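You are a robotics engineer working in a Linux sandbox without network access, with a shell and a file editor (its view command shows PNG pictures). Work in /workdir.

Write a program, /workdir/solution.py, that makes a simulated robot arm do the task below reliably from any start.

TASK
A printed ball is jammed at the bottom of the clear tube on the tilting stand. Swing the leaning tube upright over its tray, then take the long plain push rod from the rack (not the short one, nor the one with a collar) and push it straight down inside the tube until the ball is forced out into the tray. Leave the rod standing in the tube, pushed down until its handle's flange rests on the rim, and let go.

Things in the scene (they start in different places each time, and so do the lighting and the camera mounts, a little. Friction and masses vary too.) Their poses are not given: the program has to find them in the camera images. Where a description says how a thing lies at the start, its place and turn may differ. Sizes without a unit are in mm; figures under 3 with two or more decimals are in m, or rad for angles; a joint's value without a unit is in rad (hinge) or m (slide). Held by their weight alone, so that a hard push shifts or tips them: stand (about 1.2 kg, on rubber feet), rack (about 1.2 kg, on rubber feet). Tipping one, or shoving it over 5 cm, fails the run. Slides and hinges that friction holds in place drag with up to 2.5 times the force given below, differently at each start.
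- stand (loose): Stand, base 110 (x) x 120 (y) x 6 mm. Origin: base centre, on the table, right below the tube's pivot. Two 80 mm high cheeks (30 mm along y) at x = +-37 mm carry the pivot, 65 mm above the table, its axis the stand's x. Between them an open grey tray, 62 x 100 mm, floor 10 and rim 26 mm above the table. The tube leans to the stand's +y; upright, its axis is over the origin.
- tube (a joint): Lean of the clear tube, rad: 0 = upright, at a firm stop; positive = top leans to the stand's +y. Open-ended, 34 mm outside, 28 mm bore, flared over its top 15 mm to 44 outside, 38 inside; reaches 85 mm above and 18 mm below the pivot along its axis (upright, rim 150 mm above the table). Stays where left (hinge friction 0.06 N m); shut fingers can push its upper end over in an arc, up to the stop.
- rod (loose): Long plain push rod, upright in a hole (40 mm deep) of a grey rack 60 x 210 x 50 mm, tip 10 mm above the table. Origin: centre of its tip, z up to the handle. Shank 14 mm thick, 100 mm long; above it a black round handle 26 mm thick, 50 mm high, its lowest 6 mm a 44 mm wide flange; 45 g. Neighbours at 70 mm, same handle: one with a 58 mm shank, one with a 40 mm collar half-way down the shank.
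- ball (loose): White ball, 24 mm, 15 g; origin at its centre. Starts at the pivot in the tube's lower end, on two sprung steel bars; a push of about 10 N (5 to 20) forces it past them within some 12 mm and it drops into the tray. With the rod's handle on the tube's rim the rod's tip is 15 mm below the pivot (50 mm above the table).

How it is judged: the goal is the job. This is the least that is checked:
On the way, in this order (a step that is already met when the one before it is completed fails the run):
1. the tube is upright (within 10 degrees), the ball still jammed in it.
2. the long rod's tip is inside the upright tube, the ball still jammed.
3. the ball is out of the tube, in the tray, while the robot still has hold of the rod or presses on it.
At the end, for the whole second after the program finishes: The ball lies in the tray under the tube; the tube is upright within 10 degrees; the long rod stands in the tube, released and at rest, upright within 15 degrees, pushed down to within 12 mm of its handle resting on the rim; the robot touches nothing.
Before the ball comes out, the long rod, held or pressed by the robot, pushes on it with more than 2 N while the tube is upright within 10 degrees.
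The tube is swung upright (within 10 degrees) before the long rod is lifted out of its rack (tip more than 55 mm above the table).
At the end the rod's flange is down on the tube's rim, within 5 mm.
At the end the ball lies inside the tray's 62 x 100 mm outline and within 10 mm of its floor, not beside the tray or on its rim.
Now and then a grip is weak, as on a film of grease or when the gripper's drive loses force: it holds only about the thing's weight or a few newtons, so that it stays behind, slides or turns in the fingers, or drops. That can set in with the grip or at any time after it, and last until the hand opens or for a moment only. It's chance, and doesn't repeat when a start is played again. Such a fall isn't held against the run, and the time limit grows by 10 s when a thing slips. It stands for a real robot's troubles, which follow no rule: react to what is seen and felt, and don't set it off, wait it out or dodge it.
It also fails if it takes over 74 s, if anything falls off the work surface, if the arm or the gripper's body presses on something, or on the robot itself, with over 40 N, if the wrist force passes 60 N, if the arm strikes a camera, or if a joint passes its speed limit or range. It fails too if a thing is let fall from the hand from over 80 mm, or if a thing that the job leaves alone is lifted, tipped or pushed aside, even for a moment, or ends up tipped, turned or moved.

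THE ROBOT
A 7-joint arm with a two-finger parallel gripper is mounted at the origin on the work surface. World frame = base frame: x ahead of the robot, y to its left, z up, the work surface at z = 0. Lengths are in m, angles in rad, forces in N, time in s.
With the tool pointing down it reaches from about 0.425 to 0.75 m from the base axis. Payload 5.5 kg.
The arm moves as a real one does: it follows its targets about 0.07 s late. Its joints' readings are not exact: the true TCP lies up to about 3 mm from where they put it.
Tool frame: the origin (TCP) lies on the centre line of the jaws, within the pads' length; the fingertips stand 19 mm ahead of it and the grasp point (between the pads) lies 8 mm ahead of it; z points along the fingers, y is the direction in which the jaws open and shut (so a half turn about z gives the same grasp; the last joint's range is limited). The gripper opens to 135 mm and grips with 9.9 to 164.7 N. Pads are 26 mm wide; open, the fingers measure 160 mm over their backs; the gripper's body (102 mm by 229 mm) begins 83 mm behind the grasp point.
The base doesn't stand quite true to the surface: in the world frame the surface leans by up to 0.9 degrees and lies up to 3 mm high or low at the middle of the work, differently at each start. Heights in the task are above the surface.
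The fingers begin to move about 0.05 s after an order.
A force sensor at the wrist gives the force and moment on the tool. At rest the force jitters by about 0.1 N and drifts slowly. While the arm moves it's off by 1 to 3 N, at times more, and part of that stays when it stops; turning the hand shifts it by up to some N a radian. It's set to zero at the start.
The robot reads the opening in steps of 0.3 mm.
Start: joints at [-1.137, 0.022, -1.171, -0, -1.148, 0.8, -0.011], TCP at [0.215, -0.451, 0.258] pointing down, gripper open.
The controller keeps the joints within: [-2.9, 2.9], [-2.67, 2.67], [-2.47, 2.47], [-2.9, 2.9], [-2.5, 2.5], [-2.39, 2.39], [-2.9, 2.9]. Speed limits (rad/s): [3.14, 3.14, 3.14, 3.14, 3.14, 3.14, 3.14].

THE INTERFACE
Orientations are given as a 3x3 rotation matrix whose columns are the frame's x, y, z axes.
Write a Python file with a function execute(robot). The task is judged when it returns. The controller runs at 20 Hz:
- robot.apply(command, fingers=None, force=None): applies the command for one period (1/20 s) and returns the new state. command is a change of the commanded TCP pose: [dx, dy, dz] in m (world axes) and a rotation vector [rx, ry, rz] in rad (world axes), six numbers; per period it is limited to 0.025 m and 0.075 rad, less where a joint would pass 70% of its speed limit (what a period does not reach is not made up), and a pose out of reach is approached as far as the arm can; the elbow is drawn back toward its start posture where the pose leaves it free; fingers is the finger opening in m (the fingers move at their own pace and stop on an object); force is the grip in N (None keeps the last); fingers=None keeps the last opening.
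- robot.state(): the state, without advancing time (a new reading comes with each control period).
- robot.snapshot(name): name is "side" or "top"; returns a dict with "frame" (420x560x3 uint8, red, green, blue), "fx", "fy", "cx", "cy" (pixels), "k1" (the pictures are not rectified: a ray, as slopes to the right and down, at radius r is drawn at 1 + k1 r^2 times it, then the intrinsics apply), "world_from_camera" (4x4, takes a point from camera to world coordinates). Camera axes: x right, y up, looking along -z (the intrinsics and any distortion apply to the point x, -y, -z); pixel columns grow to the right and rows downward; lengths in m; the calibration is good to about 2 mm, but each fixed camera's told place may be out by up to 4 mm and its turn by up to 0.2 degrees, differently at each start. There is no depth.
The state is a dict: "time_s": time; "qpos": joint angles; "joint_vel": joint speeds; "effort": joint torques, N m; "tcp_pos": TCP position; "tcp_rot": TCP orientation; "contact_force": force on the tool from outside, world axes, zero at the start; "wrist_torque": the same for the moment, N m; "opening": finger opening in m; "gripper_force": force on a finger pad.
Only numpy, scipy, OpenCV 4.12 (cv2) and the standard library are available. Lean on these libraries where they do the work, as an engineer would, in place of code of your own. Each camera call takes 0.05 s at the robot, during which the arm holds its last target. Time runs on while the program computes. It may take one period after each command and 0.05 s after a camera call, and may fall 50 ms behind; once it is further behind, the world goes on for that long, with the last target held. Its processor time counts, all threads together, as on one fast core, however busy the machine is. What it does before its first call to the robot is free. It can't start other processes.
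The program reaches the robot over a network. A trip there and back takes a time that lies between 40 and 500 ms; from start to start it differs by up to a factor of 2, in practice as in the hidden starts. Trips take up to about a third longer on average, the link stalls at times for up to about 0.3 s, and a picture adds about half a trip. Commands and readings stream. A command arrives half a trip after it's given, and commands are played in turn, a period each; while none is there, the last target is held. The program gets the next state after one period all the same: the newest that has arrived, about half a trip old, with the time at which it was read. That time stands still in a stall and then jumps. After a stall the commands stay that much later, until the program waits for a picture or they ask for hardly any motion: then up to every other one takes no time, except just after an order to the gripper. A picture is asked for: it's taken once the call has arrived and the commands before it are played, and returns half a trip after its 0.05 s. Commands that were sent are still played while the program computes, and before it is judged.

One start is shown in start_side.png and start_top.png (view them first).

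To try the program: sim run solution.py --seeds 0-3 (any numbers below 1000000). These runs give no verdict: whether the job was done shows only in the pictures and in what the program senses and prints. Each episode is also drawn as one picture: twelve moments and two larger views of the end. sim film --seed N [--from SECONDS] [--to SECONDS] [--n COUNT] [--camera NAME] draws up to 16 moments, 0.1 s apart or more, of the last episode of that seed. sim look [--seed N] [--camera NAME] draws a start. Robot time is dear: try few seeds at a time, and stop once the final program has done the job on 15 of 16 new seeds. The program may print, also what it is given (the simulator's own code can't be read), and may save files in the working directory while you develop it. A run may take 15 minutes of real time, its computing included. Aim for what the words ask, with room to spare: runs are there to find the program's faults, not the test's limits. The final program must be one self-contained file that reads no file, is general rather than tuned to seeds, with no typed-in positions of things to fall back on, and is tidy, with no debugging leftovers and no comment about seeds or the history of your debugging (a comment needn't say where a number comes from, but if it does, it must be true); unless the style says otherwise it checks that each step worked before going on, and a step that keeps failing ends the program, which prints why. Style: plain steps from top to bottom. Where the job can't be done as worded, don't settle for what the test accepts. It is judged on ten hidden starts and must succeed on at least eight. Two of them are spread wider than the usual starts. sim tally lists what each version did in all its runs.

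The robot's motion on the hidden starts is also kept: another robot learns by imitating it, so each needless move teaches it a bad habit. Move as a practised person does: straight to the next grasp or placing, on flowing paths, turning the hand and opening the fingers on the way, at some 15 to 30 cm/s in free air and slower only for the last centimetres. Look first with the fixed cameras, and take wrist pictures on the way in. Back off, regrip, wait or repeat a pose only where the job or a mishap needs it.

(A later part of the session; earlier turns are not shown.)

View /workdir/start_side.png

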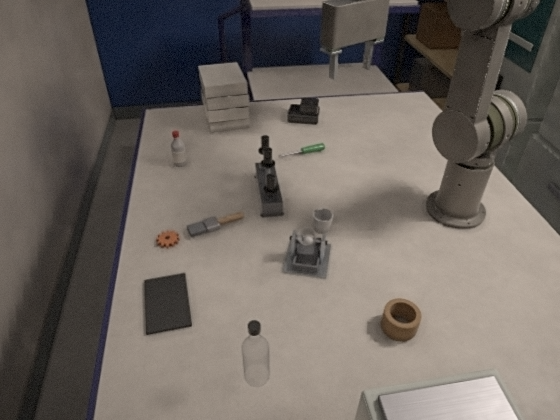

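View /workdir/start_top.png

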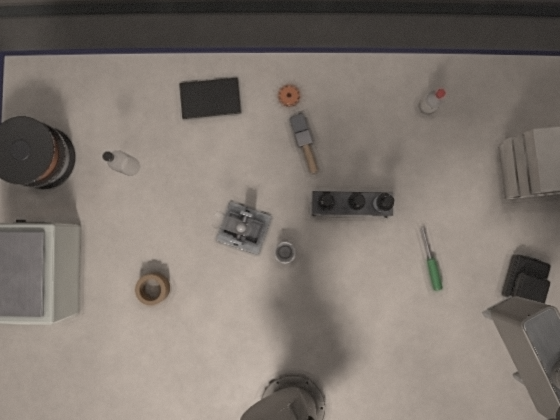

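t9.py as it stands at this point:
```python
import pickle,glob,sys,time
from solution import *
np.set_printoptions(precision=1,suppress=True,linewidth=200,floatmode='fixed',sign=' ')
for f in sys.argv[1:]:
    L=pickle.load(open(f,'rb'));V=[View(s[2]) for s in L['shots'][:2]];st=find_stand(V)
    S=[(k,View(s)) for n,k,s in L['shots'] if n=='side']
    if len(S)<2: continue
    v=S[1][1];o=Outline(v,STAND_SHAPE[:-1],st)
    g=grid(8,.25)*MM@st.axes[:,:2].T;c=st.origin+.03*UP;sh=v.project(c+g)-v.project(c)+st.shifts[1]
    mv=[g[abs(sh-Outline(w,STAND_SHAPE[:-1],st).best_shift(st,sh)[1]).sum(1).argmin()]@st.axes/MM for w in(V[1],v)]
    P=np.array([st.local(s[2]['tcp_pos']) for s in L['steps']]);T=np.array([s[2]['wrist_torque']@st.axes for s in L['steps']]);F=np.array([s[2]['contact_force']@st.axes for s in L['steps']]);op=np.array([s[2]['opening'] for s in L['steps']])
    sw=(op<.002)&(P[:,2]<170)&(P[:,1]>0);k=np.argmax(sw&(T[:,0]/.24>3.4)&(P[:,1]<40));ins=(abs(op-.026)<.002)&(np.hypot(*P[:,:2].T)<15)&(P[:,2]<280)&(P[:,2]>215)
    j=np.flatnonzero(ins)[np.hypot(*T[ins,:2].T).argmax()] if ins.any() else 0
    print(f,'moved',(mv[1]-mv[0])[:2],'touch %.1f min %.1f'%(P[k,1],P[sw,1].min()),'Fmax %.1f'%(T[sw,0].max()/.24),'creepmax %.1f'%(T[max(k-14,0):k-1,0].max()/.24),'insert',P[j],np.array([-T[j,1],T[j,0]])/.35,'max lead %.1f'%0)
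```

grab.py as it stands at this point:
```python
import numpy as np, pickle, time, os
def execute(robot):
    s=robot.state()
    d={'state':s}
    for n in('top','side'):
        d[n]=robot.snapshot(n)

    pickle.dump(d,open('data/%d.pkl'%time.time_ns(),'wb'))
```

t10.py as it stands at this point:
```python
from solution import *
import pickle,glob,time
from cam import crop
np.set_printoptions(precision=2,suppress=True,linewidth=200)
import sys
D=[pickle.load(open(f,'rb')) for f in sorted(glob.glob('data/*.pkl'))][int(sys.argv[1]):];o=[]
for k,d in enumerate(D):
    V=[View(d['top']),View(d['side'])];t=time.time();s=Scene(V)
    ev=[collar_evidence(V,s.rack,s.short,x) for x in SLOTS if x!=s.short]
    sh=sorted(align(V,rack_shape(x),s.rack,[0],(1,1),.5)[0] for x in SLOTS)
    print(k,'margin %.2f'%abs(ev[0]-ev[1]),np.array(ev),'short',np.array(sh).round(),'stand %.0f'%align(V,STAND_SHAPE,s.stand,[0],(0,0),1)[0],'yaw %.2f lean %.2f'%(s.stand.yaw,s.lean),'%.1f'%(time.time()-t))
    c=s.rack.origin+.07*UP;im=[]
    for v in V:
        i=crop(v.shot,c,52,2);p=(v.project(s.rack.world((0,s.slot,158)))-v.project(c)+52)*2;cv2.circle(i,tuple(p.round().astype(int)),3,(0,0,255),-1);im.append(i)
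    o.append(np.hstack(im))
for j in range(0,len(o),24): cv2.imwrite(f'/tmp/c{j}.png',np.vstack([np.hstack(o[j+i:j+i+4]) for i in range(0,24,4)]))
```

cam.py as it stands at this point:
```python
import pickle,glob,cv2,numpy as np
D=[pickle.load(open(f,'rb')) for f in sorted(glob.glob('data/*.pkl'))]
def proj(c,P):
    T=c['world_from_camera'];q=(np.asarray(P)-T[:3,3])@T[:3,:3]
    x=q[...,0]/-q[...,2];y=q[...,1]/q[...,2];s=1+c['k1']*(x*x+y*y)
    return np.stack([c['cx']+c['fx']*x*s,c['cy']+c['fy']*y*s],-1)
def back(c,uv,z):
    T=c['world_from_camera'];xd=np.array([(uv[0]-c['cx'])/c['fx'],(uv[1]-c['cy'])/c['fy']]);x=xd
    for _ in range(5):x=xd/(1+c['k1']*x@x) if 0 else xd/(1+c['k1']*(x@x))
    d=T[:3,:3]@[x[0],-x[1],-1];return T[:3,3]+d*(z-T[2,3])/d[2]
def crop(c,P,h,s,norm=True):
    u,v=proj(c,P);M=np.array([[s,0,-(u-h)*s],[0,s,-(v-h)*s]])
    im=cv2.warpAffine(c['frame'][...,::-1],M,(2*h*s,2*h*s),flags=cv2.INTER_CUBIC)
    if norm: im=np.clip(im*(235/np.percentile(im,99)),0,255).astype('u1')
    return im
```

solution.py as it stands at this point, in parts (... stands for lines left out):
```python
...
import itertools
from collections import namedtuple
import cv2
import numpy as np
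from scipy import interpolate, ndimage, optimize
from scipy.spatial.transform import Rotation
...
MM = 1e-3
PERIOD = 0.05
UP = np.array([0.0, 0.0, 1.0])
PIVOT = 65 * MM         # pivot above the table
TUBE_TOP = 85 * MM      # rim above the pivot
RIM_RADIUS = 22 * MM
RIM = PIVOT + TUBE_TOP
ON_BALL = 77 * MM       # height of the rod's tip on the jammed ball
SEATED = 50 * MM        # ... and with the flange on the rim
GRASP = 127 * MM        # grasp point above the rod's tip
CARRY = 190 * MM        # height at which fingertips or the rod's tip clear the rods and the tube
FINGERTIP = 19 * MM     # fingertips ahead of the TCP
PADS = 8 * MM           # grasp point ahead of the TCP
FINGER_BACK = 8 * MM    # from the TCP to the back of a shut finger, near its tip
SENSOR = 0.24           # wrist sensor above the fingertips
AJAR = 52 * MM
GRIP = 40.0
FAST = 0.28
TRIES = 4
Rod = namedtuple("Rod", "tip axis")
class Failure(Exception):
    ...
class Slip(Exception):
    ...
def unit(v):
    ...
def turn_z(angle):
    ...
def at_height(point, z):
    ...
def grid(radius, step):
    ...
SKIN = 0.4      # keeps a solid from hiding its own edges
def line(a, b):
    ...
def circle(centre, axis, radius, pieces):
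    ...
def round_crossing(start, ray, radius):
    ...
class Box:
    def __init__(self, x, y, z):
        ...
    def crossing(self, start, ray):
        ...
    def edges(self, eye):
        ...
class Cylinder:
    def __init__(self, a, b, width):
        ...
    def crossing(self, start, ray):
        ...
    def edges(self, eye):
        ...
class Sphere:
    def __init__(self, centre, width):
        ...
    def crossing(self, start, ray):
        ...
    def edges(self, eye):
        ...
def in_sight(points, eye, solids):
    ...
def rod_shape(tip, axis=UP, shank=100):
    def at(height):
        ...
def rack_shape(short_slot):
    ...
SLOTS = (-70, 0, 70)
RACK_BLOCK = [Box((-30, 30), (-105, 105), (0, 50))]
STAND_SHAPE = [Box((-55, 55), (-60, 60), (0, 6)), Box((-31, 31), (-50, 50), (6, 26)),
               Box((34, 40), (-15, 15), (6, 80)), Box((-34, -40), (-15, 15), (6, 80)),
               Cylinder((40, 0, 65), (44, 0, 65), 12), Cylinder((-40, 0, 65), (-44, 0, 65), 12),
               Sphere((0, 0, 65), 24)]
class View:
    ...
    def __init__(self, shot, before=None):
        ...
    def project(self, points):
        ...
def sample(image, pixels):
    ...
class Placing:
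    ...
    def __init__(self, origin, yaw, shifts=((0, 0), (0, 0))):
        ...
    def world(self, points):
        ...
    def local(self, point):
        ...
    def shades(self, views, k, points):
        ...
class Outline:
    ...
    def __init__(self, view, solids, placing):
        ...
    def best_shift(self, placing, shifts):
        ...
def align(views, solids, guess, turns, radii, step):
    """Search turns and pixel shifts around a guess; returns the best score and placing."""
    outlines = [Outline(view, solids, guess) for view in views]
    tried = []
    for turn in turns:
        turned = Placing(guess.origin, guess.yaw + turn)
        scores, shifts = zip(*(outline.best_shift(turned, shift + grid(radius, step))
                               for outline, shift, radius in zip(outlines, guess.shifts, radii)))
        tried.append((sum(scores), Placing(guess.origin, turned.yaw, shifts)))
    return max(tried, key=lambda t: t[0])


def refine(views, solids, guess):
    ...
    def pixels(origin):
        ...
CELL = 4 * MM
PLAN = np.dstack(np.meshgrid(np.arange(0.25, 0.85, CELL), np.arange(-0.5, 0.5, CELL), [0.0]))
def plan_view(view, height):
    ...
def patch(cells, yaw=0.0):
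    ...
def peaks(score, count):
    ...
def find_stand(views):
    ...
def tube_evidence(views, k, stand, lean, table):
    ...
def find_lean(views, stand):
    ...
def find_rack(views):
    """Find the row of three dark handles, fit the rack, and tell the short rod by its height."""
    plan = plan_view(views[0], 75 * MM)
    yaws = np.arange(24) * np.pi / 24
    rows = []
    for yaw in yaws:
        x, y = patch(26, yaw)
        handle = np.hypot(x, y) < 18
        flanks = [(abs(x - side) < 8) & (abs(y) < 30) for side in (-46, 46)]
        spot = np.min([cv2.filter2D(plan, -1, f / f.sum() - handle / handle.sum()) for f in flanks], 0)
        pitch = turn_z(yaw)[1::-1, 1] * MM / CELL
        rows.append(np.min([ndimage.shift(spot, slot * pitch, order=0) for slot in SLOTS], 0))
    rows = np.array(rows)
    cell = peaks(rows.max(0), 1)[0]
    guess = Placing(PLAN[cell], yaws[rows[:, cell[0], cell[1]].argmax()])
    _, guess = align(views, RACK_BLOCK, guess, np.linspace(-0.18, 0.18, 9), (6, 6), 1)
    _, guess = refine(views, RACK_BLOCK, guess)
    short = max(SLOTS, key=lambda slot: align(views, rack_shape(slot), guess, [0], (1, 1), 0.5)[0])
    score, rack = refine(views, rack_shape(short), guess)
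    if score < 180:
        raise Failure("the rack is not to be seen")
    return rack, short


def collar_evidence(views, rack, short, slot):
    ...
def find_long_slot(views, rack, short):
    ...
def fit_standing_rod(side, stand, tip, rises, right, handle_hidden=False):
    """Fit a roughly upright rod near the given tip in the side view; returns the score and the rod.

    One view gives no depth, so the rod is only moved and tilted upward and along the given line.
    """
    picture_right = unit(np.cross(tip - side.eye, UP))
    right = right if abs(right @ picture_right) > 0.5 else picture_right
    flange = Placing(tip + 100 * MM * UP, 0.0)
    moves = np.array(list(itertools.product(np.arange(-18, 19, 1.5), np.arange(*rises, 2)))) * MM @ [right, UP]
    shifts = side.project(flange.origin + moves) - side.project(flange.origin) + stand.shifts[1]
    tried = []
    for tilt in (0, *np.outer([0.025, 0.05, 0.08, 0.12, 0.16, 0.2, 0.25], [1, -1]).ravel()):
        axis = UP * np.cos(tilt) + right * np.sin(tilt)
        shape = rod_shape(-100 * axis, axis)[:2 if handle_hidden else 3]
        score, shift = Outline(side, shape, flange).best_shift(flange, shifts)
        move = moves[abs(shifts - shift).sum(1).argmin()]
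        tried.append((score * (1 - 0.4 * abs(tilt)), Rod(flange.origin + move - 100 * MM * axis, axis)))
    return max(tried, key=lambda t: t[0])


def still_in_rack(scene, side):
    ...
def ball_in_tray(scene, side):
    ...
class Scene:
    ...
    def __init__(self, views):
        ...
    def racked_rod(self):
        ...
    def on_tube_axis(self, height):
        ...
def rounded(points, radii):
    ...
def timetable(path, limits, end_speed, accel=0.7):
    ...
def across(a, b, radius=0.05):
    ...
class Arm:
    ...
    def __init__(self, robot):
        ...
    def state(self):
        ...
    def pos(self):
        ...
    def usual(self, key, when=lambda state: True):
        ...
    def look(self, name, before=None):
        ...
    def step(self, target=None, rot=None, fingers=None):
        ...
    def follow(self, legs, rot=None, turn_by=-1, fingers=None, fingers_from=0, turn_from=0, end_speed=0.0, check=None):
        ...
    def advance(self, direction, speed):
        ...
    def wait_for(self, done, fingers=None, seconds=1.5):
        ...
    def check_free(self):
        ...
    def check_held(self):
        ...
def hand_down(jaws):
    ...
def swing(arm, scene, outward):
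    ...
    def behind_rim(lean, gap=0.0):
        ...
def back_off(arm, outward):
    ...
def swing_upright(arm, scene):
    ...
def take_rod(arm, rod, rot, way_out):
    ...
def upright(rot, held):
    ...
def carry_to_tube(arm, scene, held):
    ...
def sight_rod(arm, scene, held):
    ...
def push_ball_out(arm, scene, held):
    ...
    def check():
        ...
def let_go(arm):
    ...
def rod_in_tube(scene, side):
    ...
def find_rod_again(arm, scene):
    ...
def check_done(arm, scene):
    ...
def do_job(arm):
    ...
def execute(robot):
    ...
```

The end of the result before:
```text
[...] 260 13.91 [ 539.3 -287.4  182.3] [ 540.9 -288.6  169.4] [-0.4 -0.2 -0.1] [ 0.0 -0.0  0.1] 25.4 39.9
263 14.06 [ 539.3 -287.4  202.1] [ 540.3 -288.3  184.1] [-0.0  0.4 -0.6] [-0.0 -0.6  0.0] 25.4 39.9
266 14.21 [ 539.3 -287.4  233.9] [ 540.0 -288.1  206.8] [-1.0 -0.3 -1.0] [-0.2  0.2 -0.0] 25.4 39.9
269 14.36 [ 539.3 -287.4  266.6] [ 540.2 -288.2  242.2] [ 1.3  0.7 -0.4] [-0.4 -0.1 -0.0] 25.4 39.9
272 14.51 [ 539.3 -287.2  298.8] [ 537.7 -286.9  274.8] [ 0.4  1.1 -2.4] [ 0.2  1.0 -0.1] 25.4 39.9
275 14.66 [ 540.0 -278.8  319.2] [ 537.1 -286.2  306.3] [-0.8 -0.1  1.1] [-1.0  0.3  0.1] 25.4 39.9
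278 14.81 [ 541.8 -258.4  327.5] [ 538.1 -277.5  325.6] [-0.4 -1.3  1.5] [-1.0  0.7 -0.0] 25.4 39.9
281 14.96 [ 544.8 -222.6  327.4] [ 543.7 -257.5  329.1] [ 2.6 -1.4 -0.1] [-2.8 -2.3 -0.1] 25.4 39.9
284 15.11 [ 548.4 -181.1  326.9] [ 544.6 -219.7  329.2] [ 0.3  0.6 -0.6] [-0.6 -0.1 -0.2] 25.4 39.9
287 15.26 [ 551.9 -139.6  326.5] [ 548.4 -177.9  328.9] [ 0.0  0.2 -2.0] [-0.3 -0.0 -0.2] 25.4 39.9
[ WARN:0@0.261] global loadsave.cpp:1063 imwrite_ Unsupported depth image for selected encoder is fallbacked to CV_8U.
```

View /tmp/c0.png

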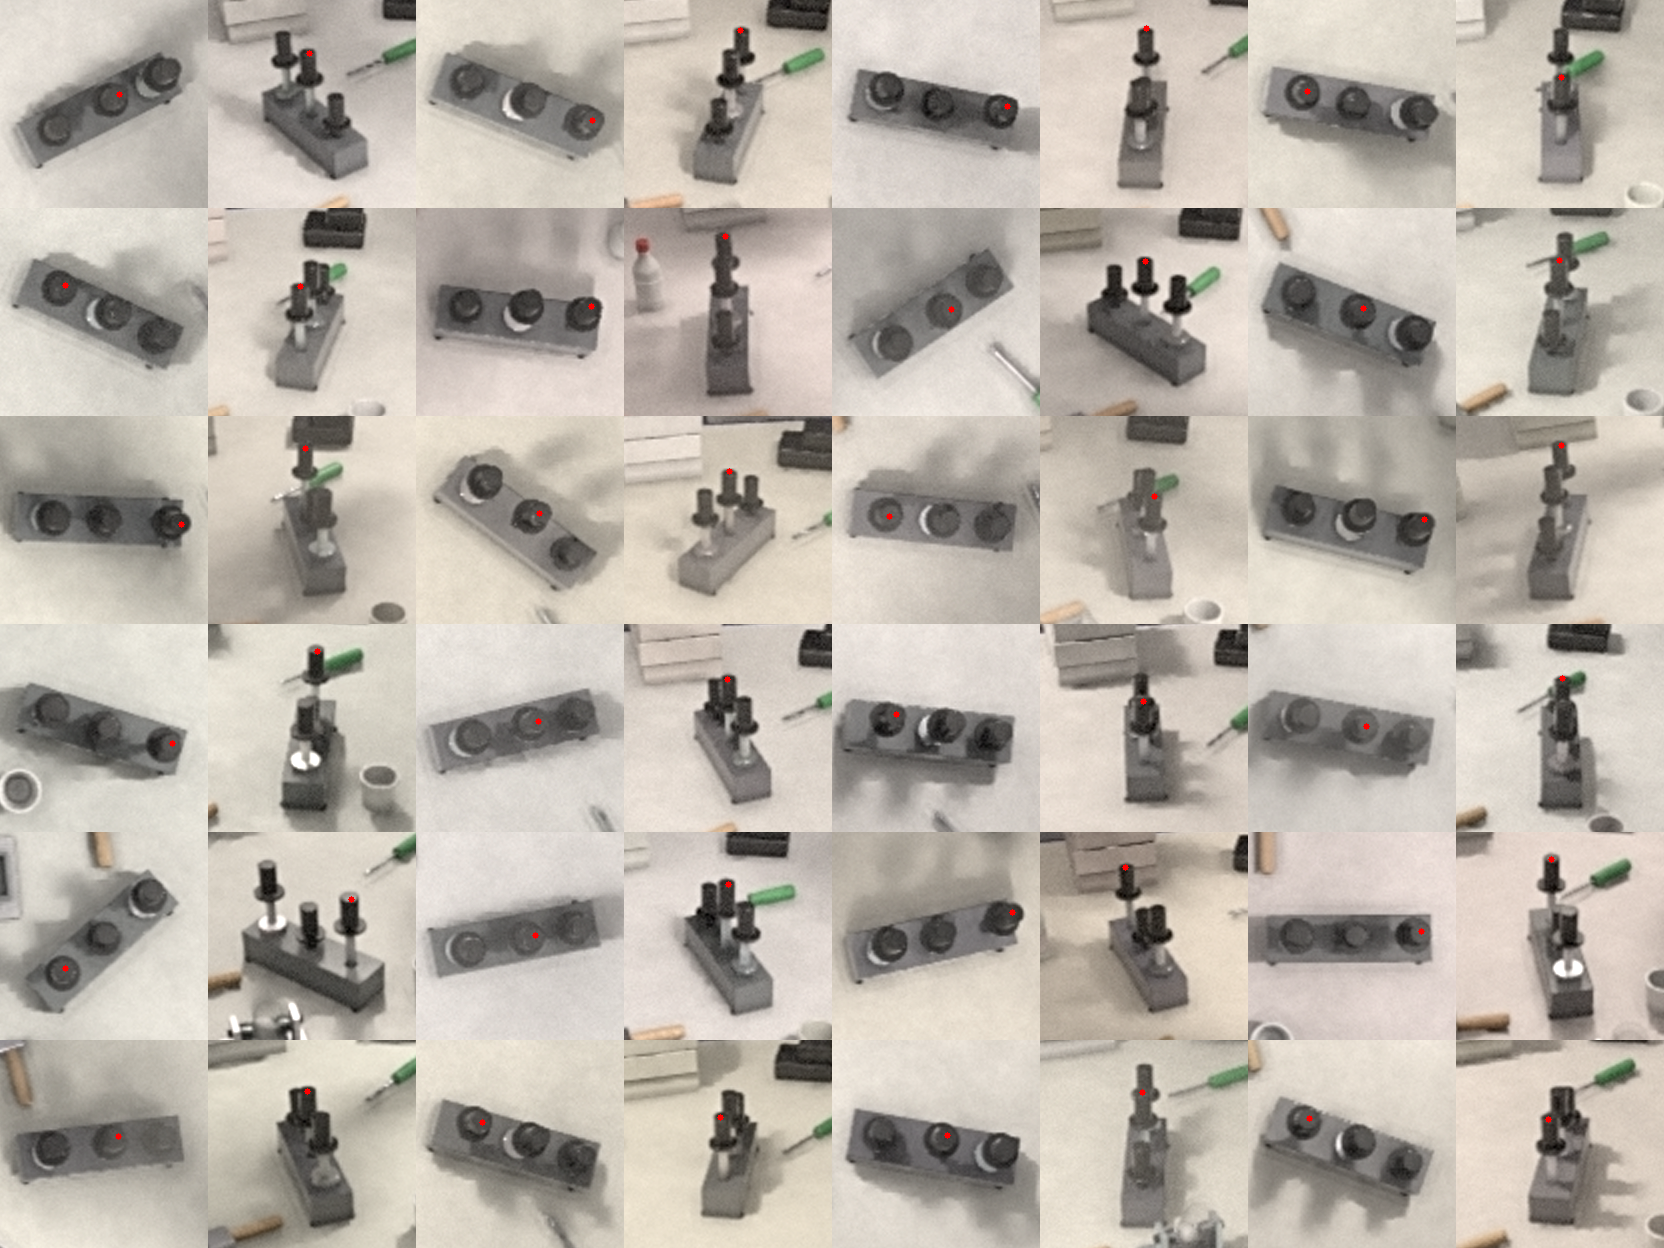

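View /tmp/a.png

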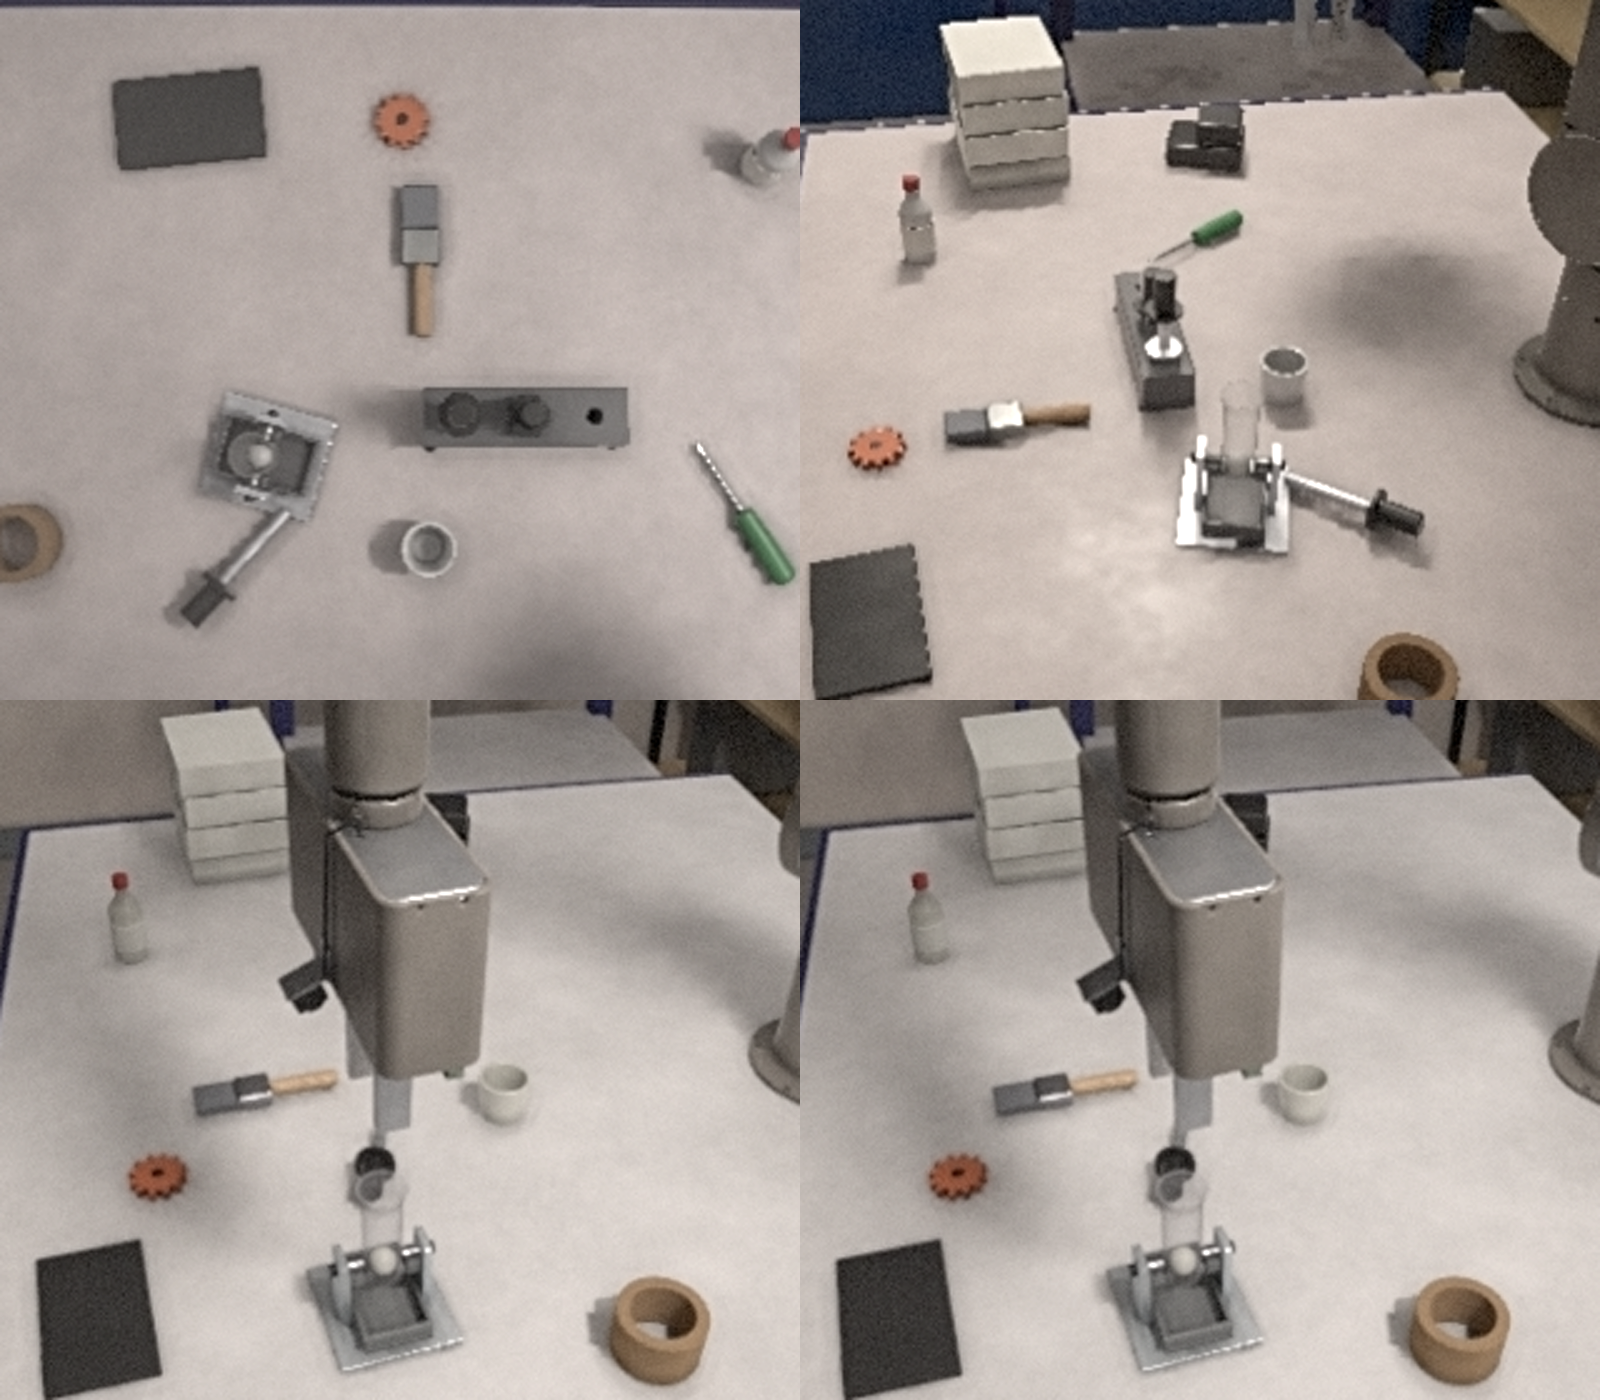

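```bash
cd /workdir; python3 t9.py logs/*; sim run grab.py --seeds 100-147 | tail -1; export OMP_NUM_THREADS=1 OPENBLAS_NUM_THREADS=1; python3 t10.py 24
```

View /tmp/c0.png

View /tmp/c24.png

```text
logs/215904657.pkl moved [-0.2 -0.2] touch 27.0 min 26.0 Fmax 4.4 creepmax 1.2 insert [ 10.3  -4.4 215.9] [-0.7 -0.7] max lead 0.0
logs/215932412.pkl moved [-0.5 -0.5] touch 33.8 min 32.6 Fmax 4.6 creepmax 1.6 insert [   2.2    4.8  263.1] [ 4.3 -0.1] max lead 0.0
logs/215966965.pkl moved [-0.2 -0.2] touch 31.1 min 30.9 Fmax 3.9 creepmax 1.0 insert [ -2.8   0.6 232.2] [ 0.2 -0.1] max lead 0.0
logs/216000193.pkl moved [-0.3 -0.2] touch 24.4 min 23.6 Fmax 4.6 creepmax 1.4 insert [ -71.8 -634.5  255.3] [-0.0  0.0] max lead 0.0
logs/216006883.pkl moved [ 0.0 -0.2] touch 34.3 min 33.4 Fmax 5.7 creepmax 1.0 insert [  14.5    2.9  255.3] [ 1.0 -0.1] max lead 0.0
logs/216013620.pkl moved [-0.2  0.3] touch 25.3 min 24.9 Fmax 5.5 creepmax 2.2 insert [-433.0 -662.2  253.5] [-0.0  0.0] max lead 0.0
48 run
0 margin 0.08 [ 0.06 -0.02] short [203. 205. 240.] stand 248 yaw 0.35 lean 0.74 0.8
1 margin 0.22 [ 0.13 -0.1 ] short [306. 311. 387.] stand 224 yaw -0.05 lean 0.82 0.8
2 margin 0.53 [-0.13  0.41] short [247. 269. 324.] stand 265 yaw 0.49 lean 0.58 0.8
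3 margin 0.52 [-0.12  0.4 ] short [246. 254. 300.] stand 188 yaw -0.38 lean 0.78 0.8
4 margin 0.37 [ 0.07 -0.3 ] short [271. 279. 352.] stand 269 yaw -0.08 lean 0.74 0.8
5 margin 0.38 [ 0.34 -0.04] short [291. 300. 384.] stand 327 yaw 0.02 lean 0.58 0.8
6 margin 0.56 [ 0.45 -0.11] short [336. 347. 437.] stand 266 yaw -0.59 lean 0.58 0.8
7 margin 0.20 [ 0.   -0.19] short [253. 260. 326.] stand 231 yaw -0.04 lean 0.66 0.8
8 margin 0.83 [-0.17  0.66] short [322. 325. 385.] stand 331 yaw -0.21 lean 0.74 0.8
9 margin 0.42 [-0.09  0.33] short [297. 324. 396.] stand 265 yaw -0.32 lean 0.70 0.8
10 margin 0.09 [-0.13 -0.04] short [224. 235. 261.] stand 262 yaw 0.10 lean 0.62 0.8
11 margin 0.81 [ 0.5 -0.3] short [255. 265. 313.] stand 290 yaw 0.06 lean 0.70 0.8
12 margin 0.31 [ 0.28 -0.03] short [259. 265. 338.] stand 267 yaw -0.92 lean 0.86 0.8
13 margin 0.07 [0.11 0.04] short [259. 280. 359.] stand 247 yaw -0.15 lean 0.78 0.8
14 margin 0.40 [-0.07  0.33] short [353. 354. 454.] stand 213 yaw 0.02 lean 0.58 0.8
15 margin 0.07 [0.13 0.06] short [214. 227. 268.] stand 217 yaw 0.08 lean 0.54 0.8
16 margin 0.49 [ 0.14 -0.36] short [231. 238. 301.] stand 259 yaw -0.33 lean 0.70 0.7
17 margin 0.53 [ 0.37 -0.16] short [235. 253. 288.] stand 263 yaw 0.53 lean -0.66 0.5
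18 margin 0.33 [-0.09  0.24] short [340. 342. 430.] stand 307 yaw -0.26 lean 0.90 0.6
19 margin 0.61 [ 0.55 -0.07] short [287. 309. 391.] stand 254 yaw -0.33 lean 0.62 0.6
20 margin 0.59 [ 0.49 -0.09] short [282. 292. 379.] stand 255 yaw 0.51 lean 0.86 0.5
Traceback (most recent call last):
  File "/workdir/t10.py", line 8, in <module>
    V=[View(d['top']),View(d['side'])];t=time.time();s=Scene(V)
                                                       ~~~~~^^^
  File "/workdir/solution.py", line 398, in __init__
    self.rack, self.short = find_rack(views)
                            ~~~~~~~~~^^^^^^^
  File "/workdir/solution.py", line 330, in find_rack
    raise Failure("the rack is not to be seen")
solution.Failure: the rack is not to be seen
```

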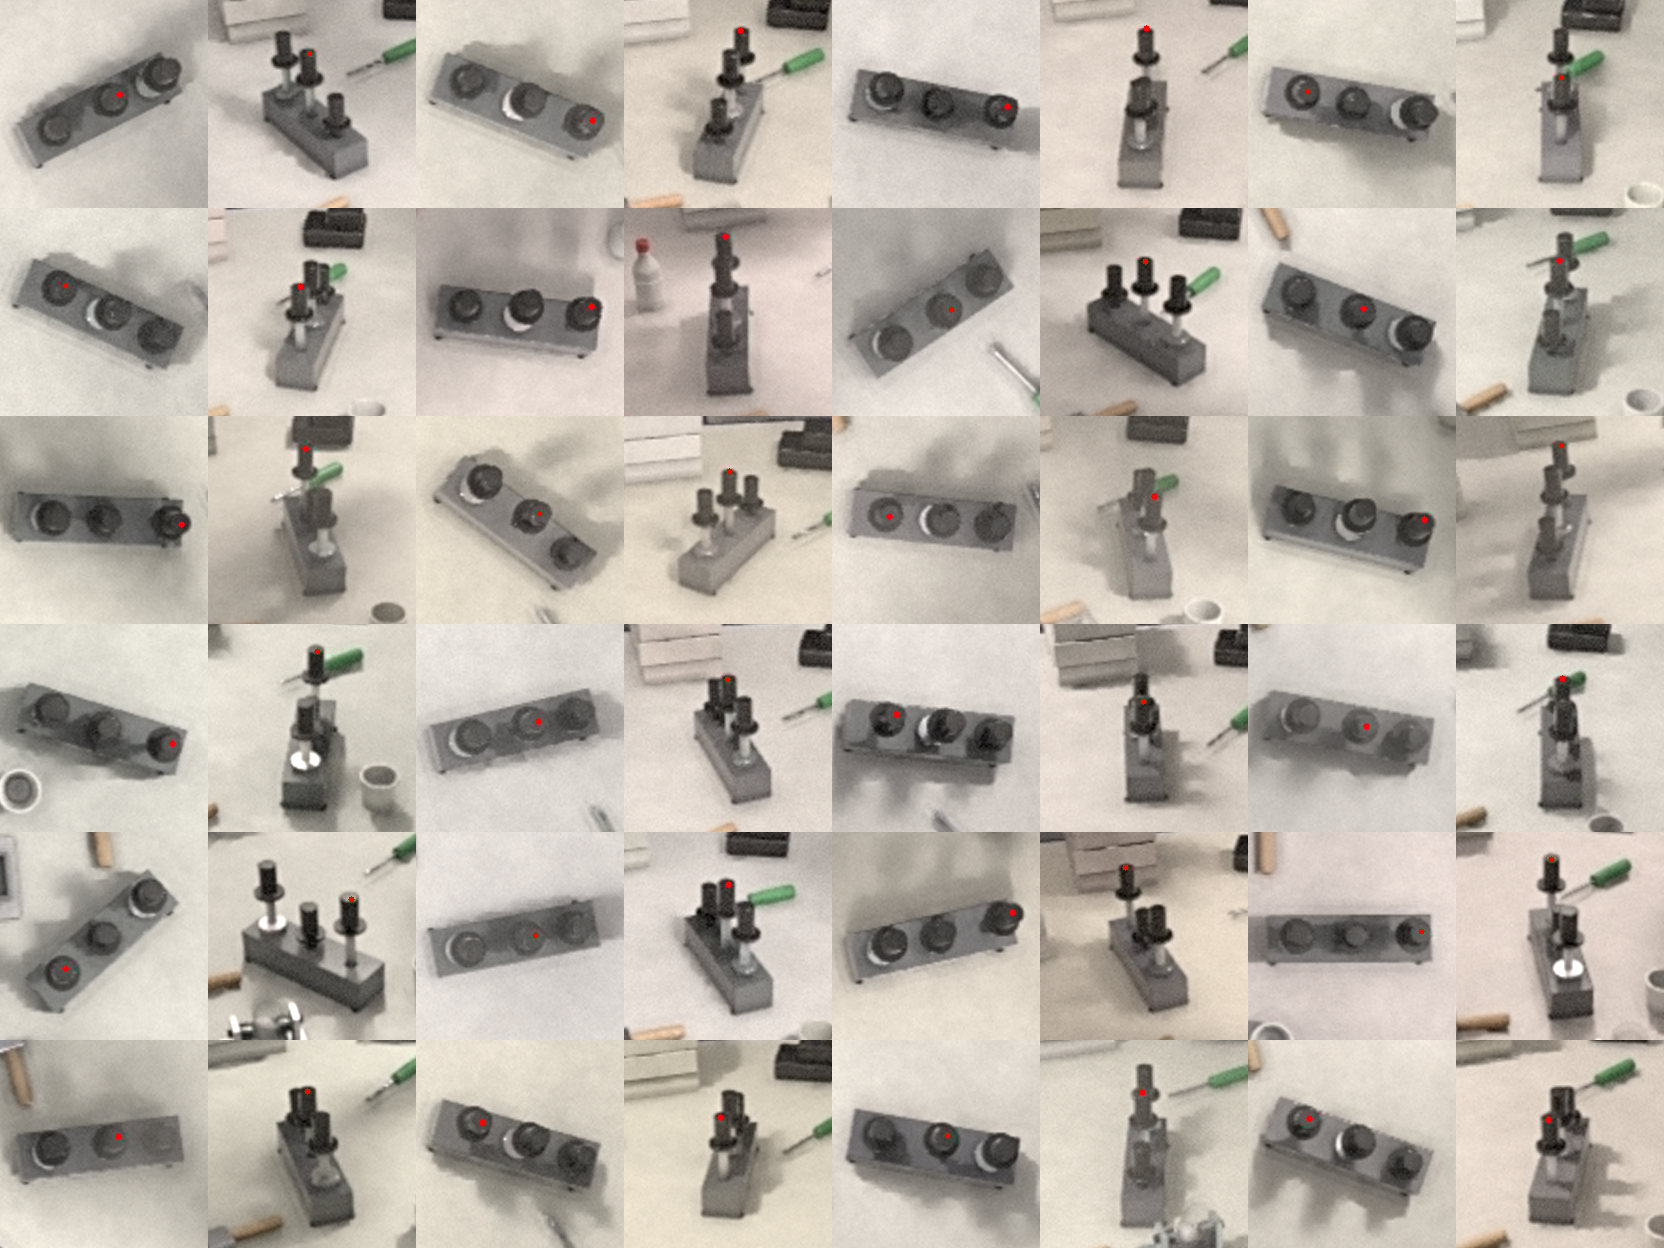

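```text
The path /tmp/c24.png does not exist. Please provide a valid path.
```

```bash
cd /workdir; python3 - <<'E'
from cam import *
from solution import *
o=[]
for k in (0,10,13,15,7):
    d=D[24+k];V=[View(d['top']),View(d['side'])];r,sh=find_rack(V)
    o.append(np.hstack([crop(v.shot,r.origin+.07*UP,52,4) for v in V]))
d=D[41];V=[View(d['top']),View(d['side'])];s=find_stand(V);o.append(np.hstack([crop(v.shot,s.origin+.07*UP,52,4) for v in V]))
d=D[45];o+=[cv2.resize(np.ascontiguousarray(d[n]['frame'][60:340,:,::-1]),(832,416)) for n in('top','side')]
cv2.imwrite('/tmp/a.png',np.vstack([np.hstack(o[i:i+2]) for i in(0,2,4,6)]))
E
```

View /tmp/a.png

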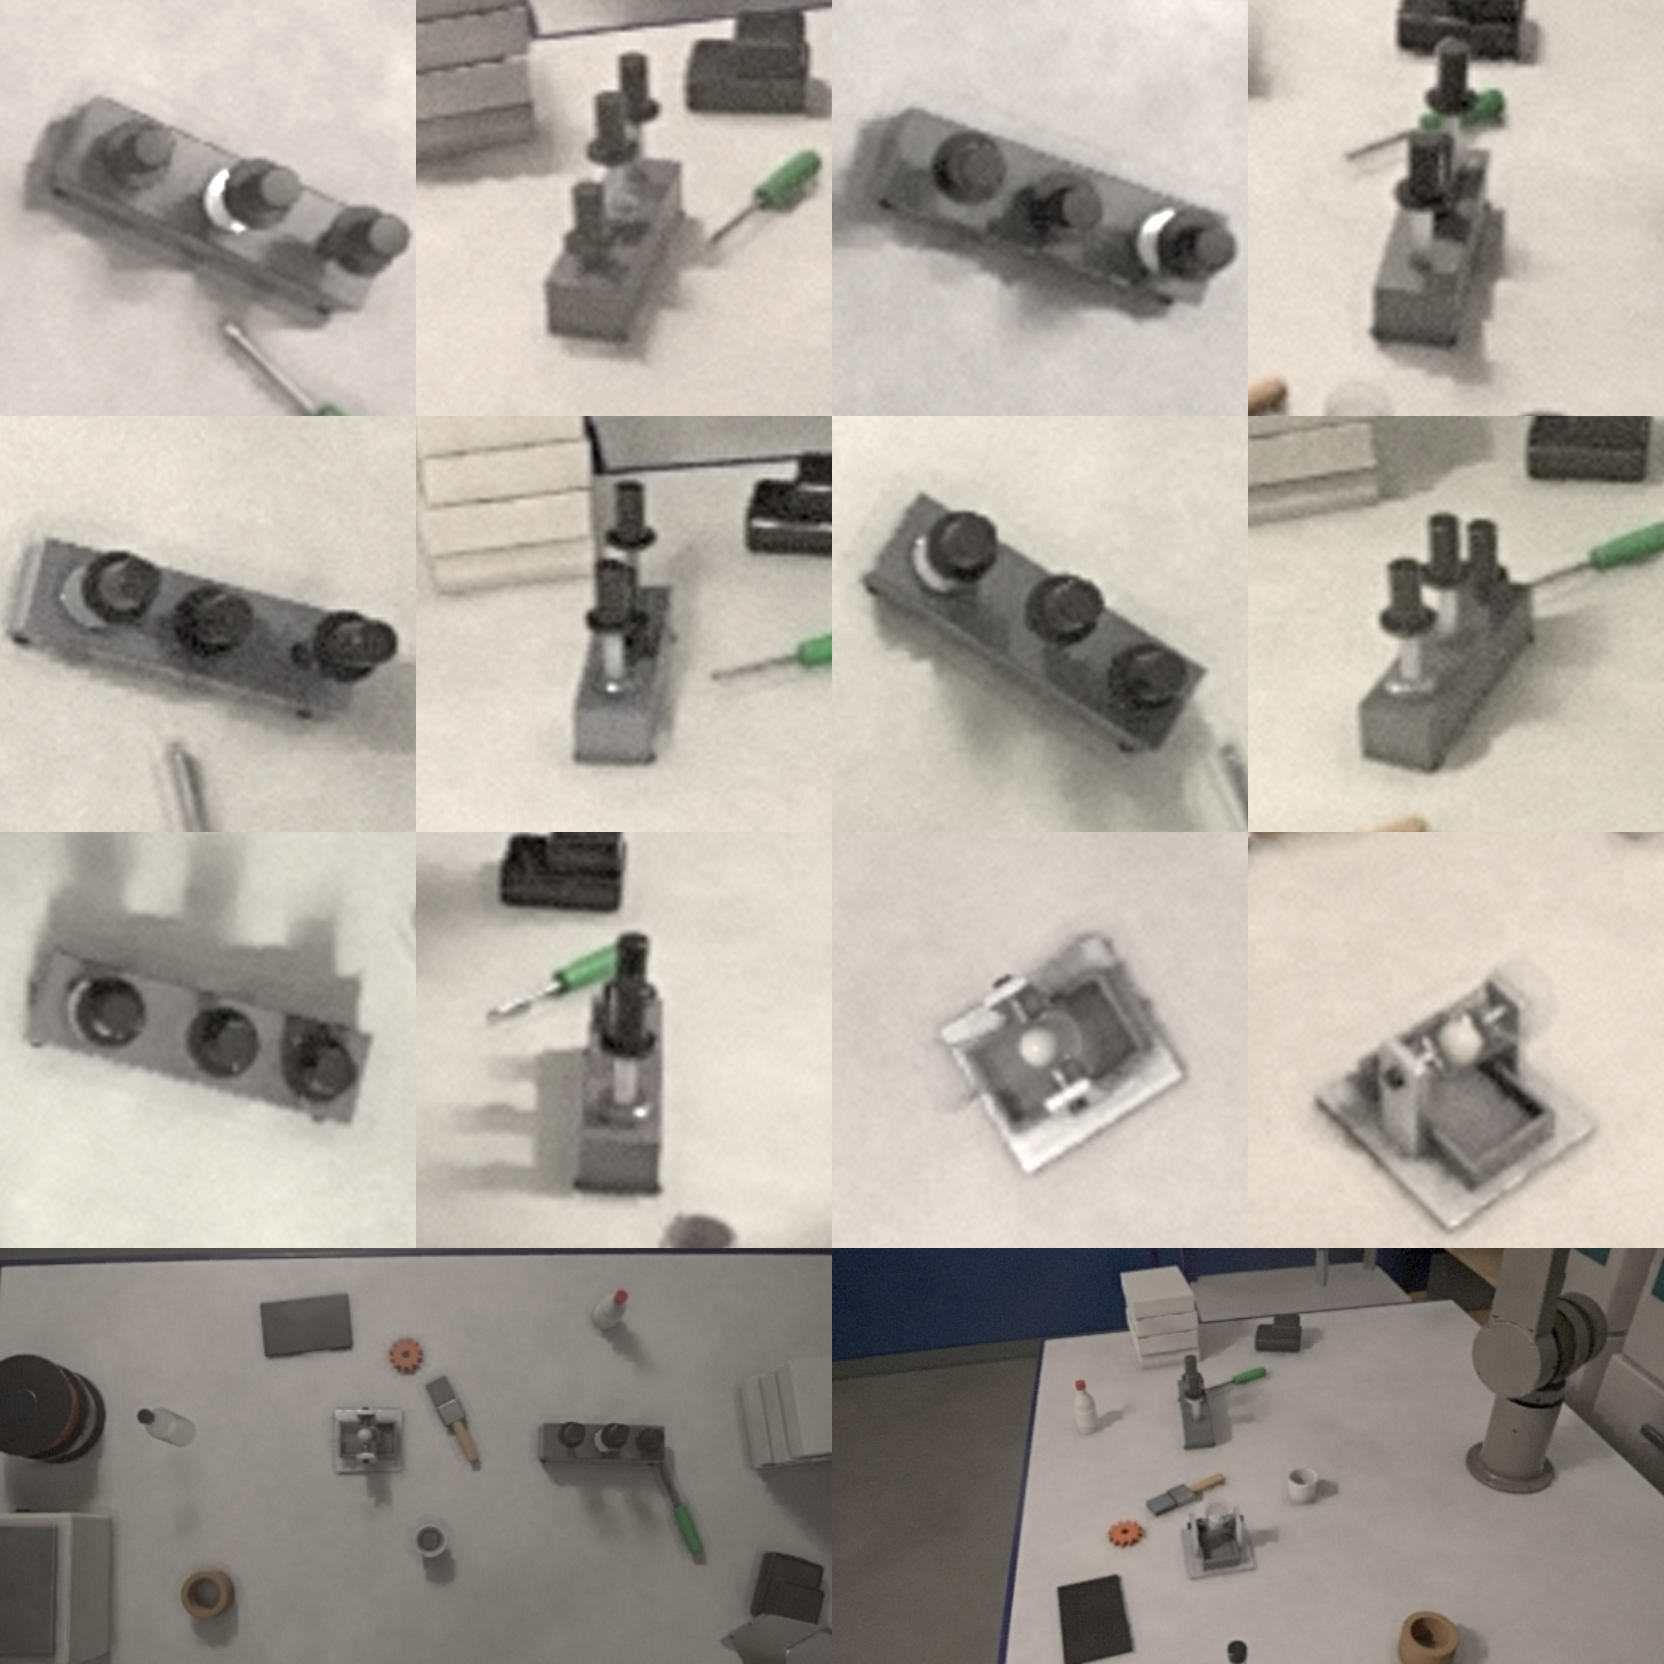

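```bash
cd /workdir; python3 - <<'E'
s=open('solution.py').read()
a=s.index("    cell = peaks(rows.max(0), 1)[0]");b=s.index("    score, rack = refine")
s=s[:a]+'''    tried = []
    for cell, short in itertools.product(peaks(rows.max(0), 2), SLOTS):
        guess = Placing(PLAN[cell], yaws[rows[:, cell[0], cell[1]].argmax()])
        tried.append(align(views, rack_shape(short), guess, np.linspace(-0.16, 0.16, 7), (9, 9), 1.5))
    guess = max(tried, key=lambda t: t[0])[1]
    fits = {short: align(views, rack_shape(short), guess, [-0.025, 0, 0.025], (1.5, 1.5), 0.5) for short in SLOTS}
    short = max(SLOTS, key=lambda slot: fits[slot][0])
    guess = fits[short][1]
'''+s[b:]
s=s.replace("if score < 180:","if score < 150:")
open('solution.py','w').write(s)
E
cat > t11.py <<'E'
from cam import *
from solution import *
import time
from multiprocessing import Pool
def f(d):
    V=[View(d['top']),View(d['side'])];t=time.time();s=Scene(V)
    return s.stand,s.rack,s.short,s.slot,time.time()-t,sorted(align(V,rack_shape(x),s.rack,[0],(1,1),.5)[0] for x in SLOTS)
R=Pool(4).map(f,D);pickle.dump(R,open('/tmp/R.pkl','wb'))
print(np.round([r[5][2] for r in R]),np.round([r[5][2]-r[5][1] for r in R]),np.mean([r[4] for r in R]))
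print(np.round([abs(r[0].shifts-r[1].shifts).max() for r in R],1))
E
cat > t12.py <<'E'
from cam import *
from solution import *
np.set_printoptions(precision=2,suppress=True,linewidth=200)
R=pickle.load(open('/tmp/R.pkl','rb'))
def ev(V,rack,short,slot):
    a=np.arange(48)*np.pi/24;ring=np.c_[np.cos(a),np.sin(a),0*a];c=np.array([0,slot,62.]);o=[]
    for k,v in enumerate(V):
        i,e=c+17*ring,c+24*ring-[0,0,4];eye=rack.local(v.eye)
        ok=in_sight(i,eye,rack_shape(short))&in_sight(e,eye,rack_shape(short))
        d=(rack.shades(V,k,i)-np.minimum(rack.shades(V,k,e),1e9))[ok]
        o.append(np.clip(d,-.05,.25).sum()/(len(d)+6))
    return o
M=[];LM=[]
for n,(d,(st,rack,short,slot,*_)) in enumerate(zip(D,R)):
    V=[View(d['top']),View(d['side'])];other=[s for s in SLOTS if s not in(short,slot)][0]
    M.append([*np.subtract(ev(V,rack,short,other),ev(V,rack,short,slot)),collar_evidence(V,rack,short,other)-collar_evidence(V,rack,short,slot)])
    around=np.insert(grid(120,15),2,0,axis=1);T=[np.percentile(st.shades(V,k,around),65) for k in(0,1)]
    row=[]
    for sg in(1,-1):
        e=max(sum(tube_evidence(V,k,st,sg*l,T[k]) for k in(0,1)) for l in np.arange(.45,.91,.04))
        ax=np.array([0,sg*np.sin(.65),np.cos(.65)]);P=np.array([0,0,65.]);u=np.cross([1,0,0],ax)*-sg*-1
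        u=np.array([0,-sg*np.cos(.65),np.sin(.65)])
        a=np.linspace(.5,np.pi-.5,15)[:,None];rad=np.cos(a)*[1,0,0]+np.sin(a)*u
        nn=np.cos(a)*[1,0,0]+np.sin(a)*[0,-sg,0];c=P-18*ax+17*rad
        arc=np.clip(st.shades(V,0,c-2.5*nn)-st.shades(V,0,c+3.5*nn),-.15,.15).mean()
        g=np.array(list(itertools.product(range(-10,11,4),range(30,60,3))));pts=P+g[:,:1]*[1,0,0]+g[:,1:]*ax*1.2
        band=np.percentile(st.shades(V,0,pts),20)
        row.append([e,arc,band])
    LM.append(np.subtract(*row))
M=np.array(M);LM=np.array(LM)
t=M[:,0]+M[:,1];print('edge',np.sort(t)[:10],np.argsort(t)[:10],np.median(t));print(M[np.argsort(t)[:8]]);print('old',np.sort(M[:,2])[:10],np.median(M[:,2]))
for j in range(3):print(np.sort(LM[:,j])[:10],np.median(LM[:,j]),LM[:,j].std())
for w in([1,20,0],[1,0,10],[1,20,10],[1,40,15]): t=LM@w;print(w,np.sort(t)[:8],np.median(t))
E
export OMP_NUM_THREADS=1 OPENBLAS_NUM_THREADS=1; python3 t11.py; python3 t12.py
```

```text
[403. 353. 418. 344. 339. 383. 403. 368. 304. 331. 259. 354. 338. 328.
 314. 287. 477. 357. 372. 392. 324. 320. 366. 323. 243. 388. 324. 300.
 365. 384. 437. 324. 386. 395. 300. 313. 339. 359. 453. 364. 325. 287.
 430. 391. 379. 297. 335. 316. 378. 338. 387. 322. 381. 384. 404. 354.
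 341. 431. 387. 379. 336. 346. 320. 366. 397. 391. 344. 324. 326. 370.
 302. 263.] [ 89.  82.  86.  72.  56.  73. 104.  74.  64.  85.  39.  81.  25.  54.
  62.  42.  79.  60.  86.  29.  52.  46.  46.  49.  36.  79.  56.  45.
  78.  87.  90.  66.  60.  72.  51.  48.  73.  78.  98.  81.  75.  35.
  89.  82.  87.  51.  67.  66.  56.  56.  84.  67.  62. 116.  90.  58.
  69.  62.  51.  85.  54.  66.  48.  88.  74.  64.  68.  40.  82.  68.
  84.  48.] 1.0408111678229437
[0.7 0.9 1.2 1.  0.6 0.7 0.4 1.  1.  0.8 1.2 0.8 0.5 0.4 1.3 1.2 0.4 1.6
 0.3 0.9 0.4 0.5 1.  0.6 2.2 1.3 1.  0.7 1.1 0.8 0.7 1.  0.5 0.5 0.9 0.6
 0.7 0.5 1.4 0.8 1.  0.7 1.  0.8 0.6 1.  0.7 1.1 1.2 0.6 0.8 1.3 0.4 1.5
 0.6 0.5 0.8 0.8 0.7 1.2 0.5 0.8 0.3 0.8 1.1 0.8 1.8 1.2 0.6 0.7 0.8 2.3]
edge [-0.09 -0.01  0.12  0.12  0.17  0.18  0.19  0.19  0.2   0.21] [24 62 53 71 31 51 25 37 17 15] 0.29142022
[[ 0.   -0.09  0.01]
 [-0.02  0.01  0.1 ]
 [ 0.05  0.06  0.2 ]
 [-0.02  0.15  0.14]
 [ 0.1   0.07  0.18]
 [ 0.04  0.15  0.27]
 [ 0.01  0.17  0.22]
 [ 0.17  0.02  0.07]]
old [0.01 0.07 0.1  0.14 0.17 0.17 0.18 0.19 0.2  0.2 ] 0.4075018
[-0.43  0.32  0.8   1.03  2.26  2.4   2.45  2.68  2.9   3.24] 7.211791 3.4326248
[-0.14 -0.12 -0.11 -0.11 -0.1  -0.09 -0.08 -0.08 -0.08 -0.07] 0.04242471 0.068053946
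[-0.11 -0.07 -0.01  0.01  0.02  0.06  0.08  0.09  0.09  0.09] 0.23594165 0.14732753
[1, 20, 0] [-1.92  0.65  1.97  2.28  2.41  3.13  3.43  3.56] 7.7752127051353455
[1, 0, 10] [-0.79  0.87  2.67  2.79  3.91  3.94  4.44  4.47] 9.729728937149048
[1, 20, 10] [-1.86 -0.45  3.98  4.17  4.19  4.45  4.62  5.07] 10.567127957940102
[1, 40, 15] [-4.55 -0.66  1.31  2.92  4.6   4.9   5.01  5.06] 12.187050119042397
```

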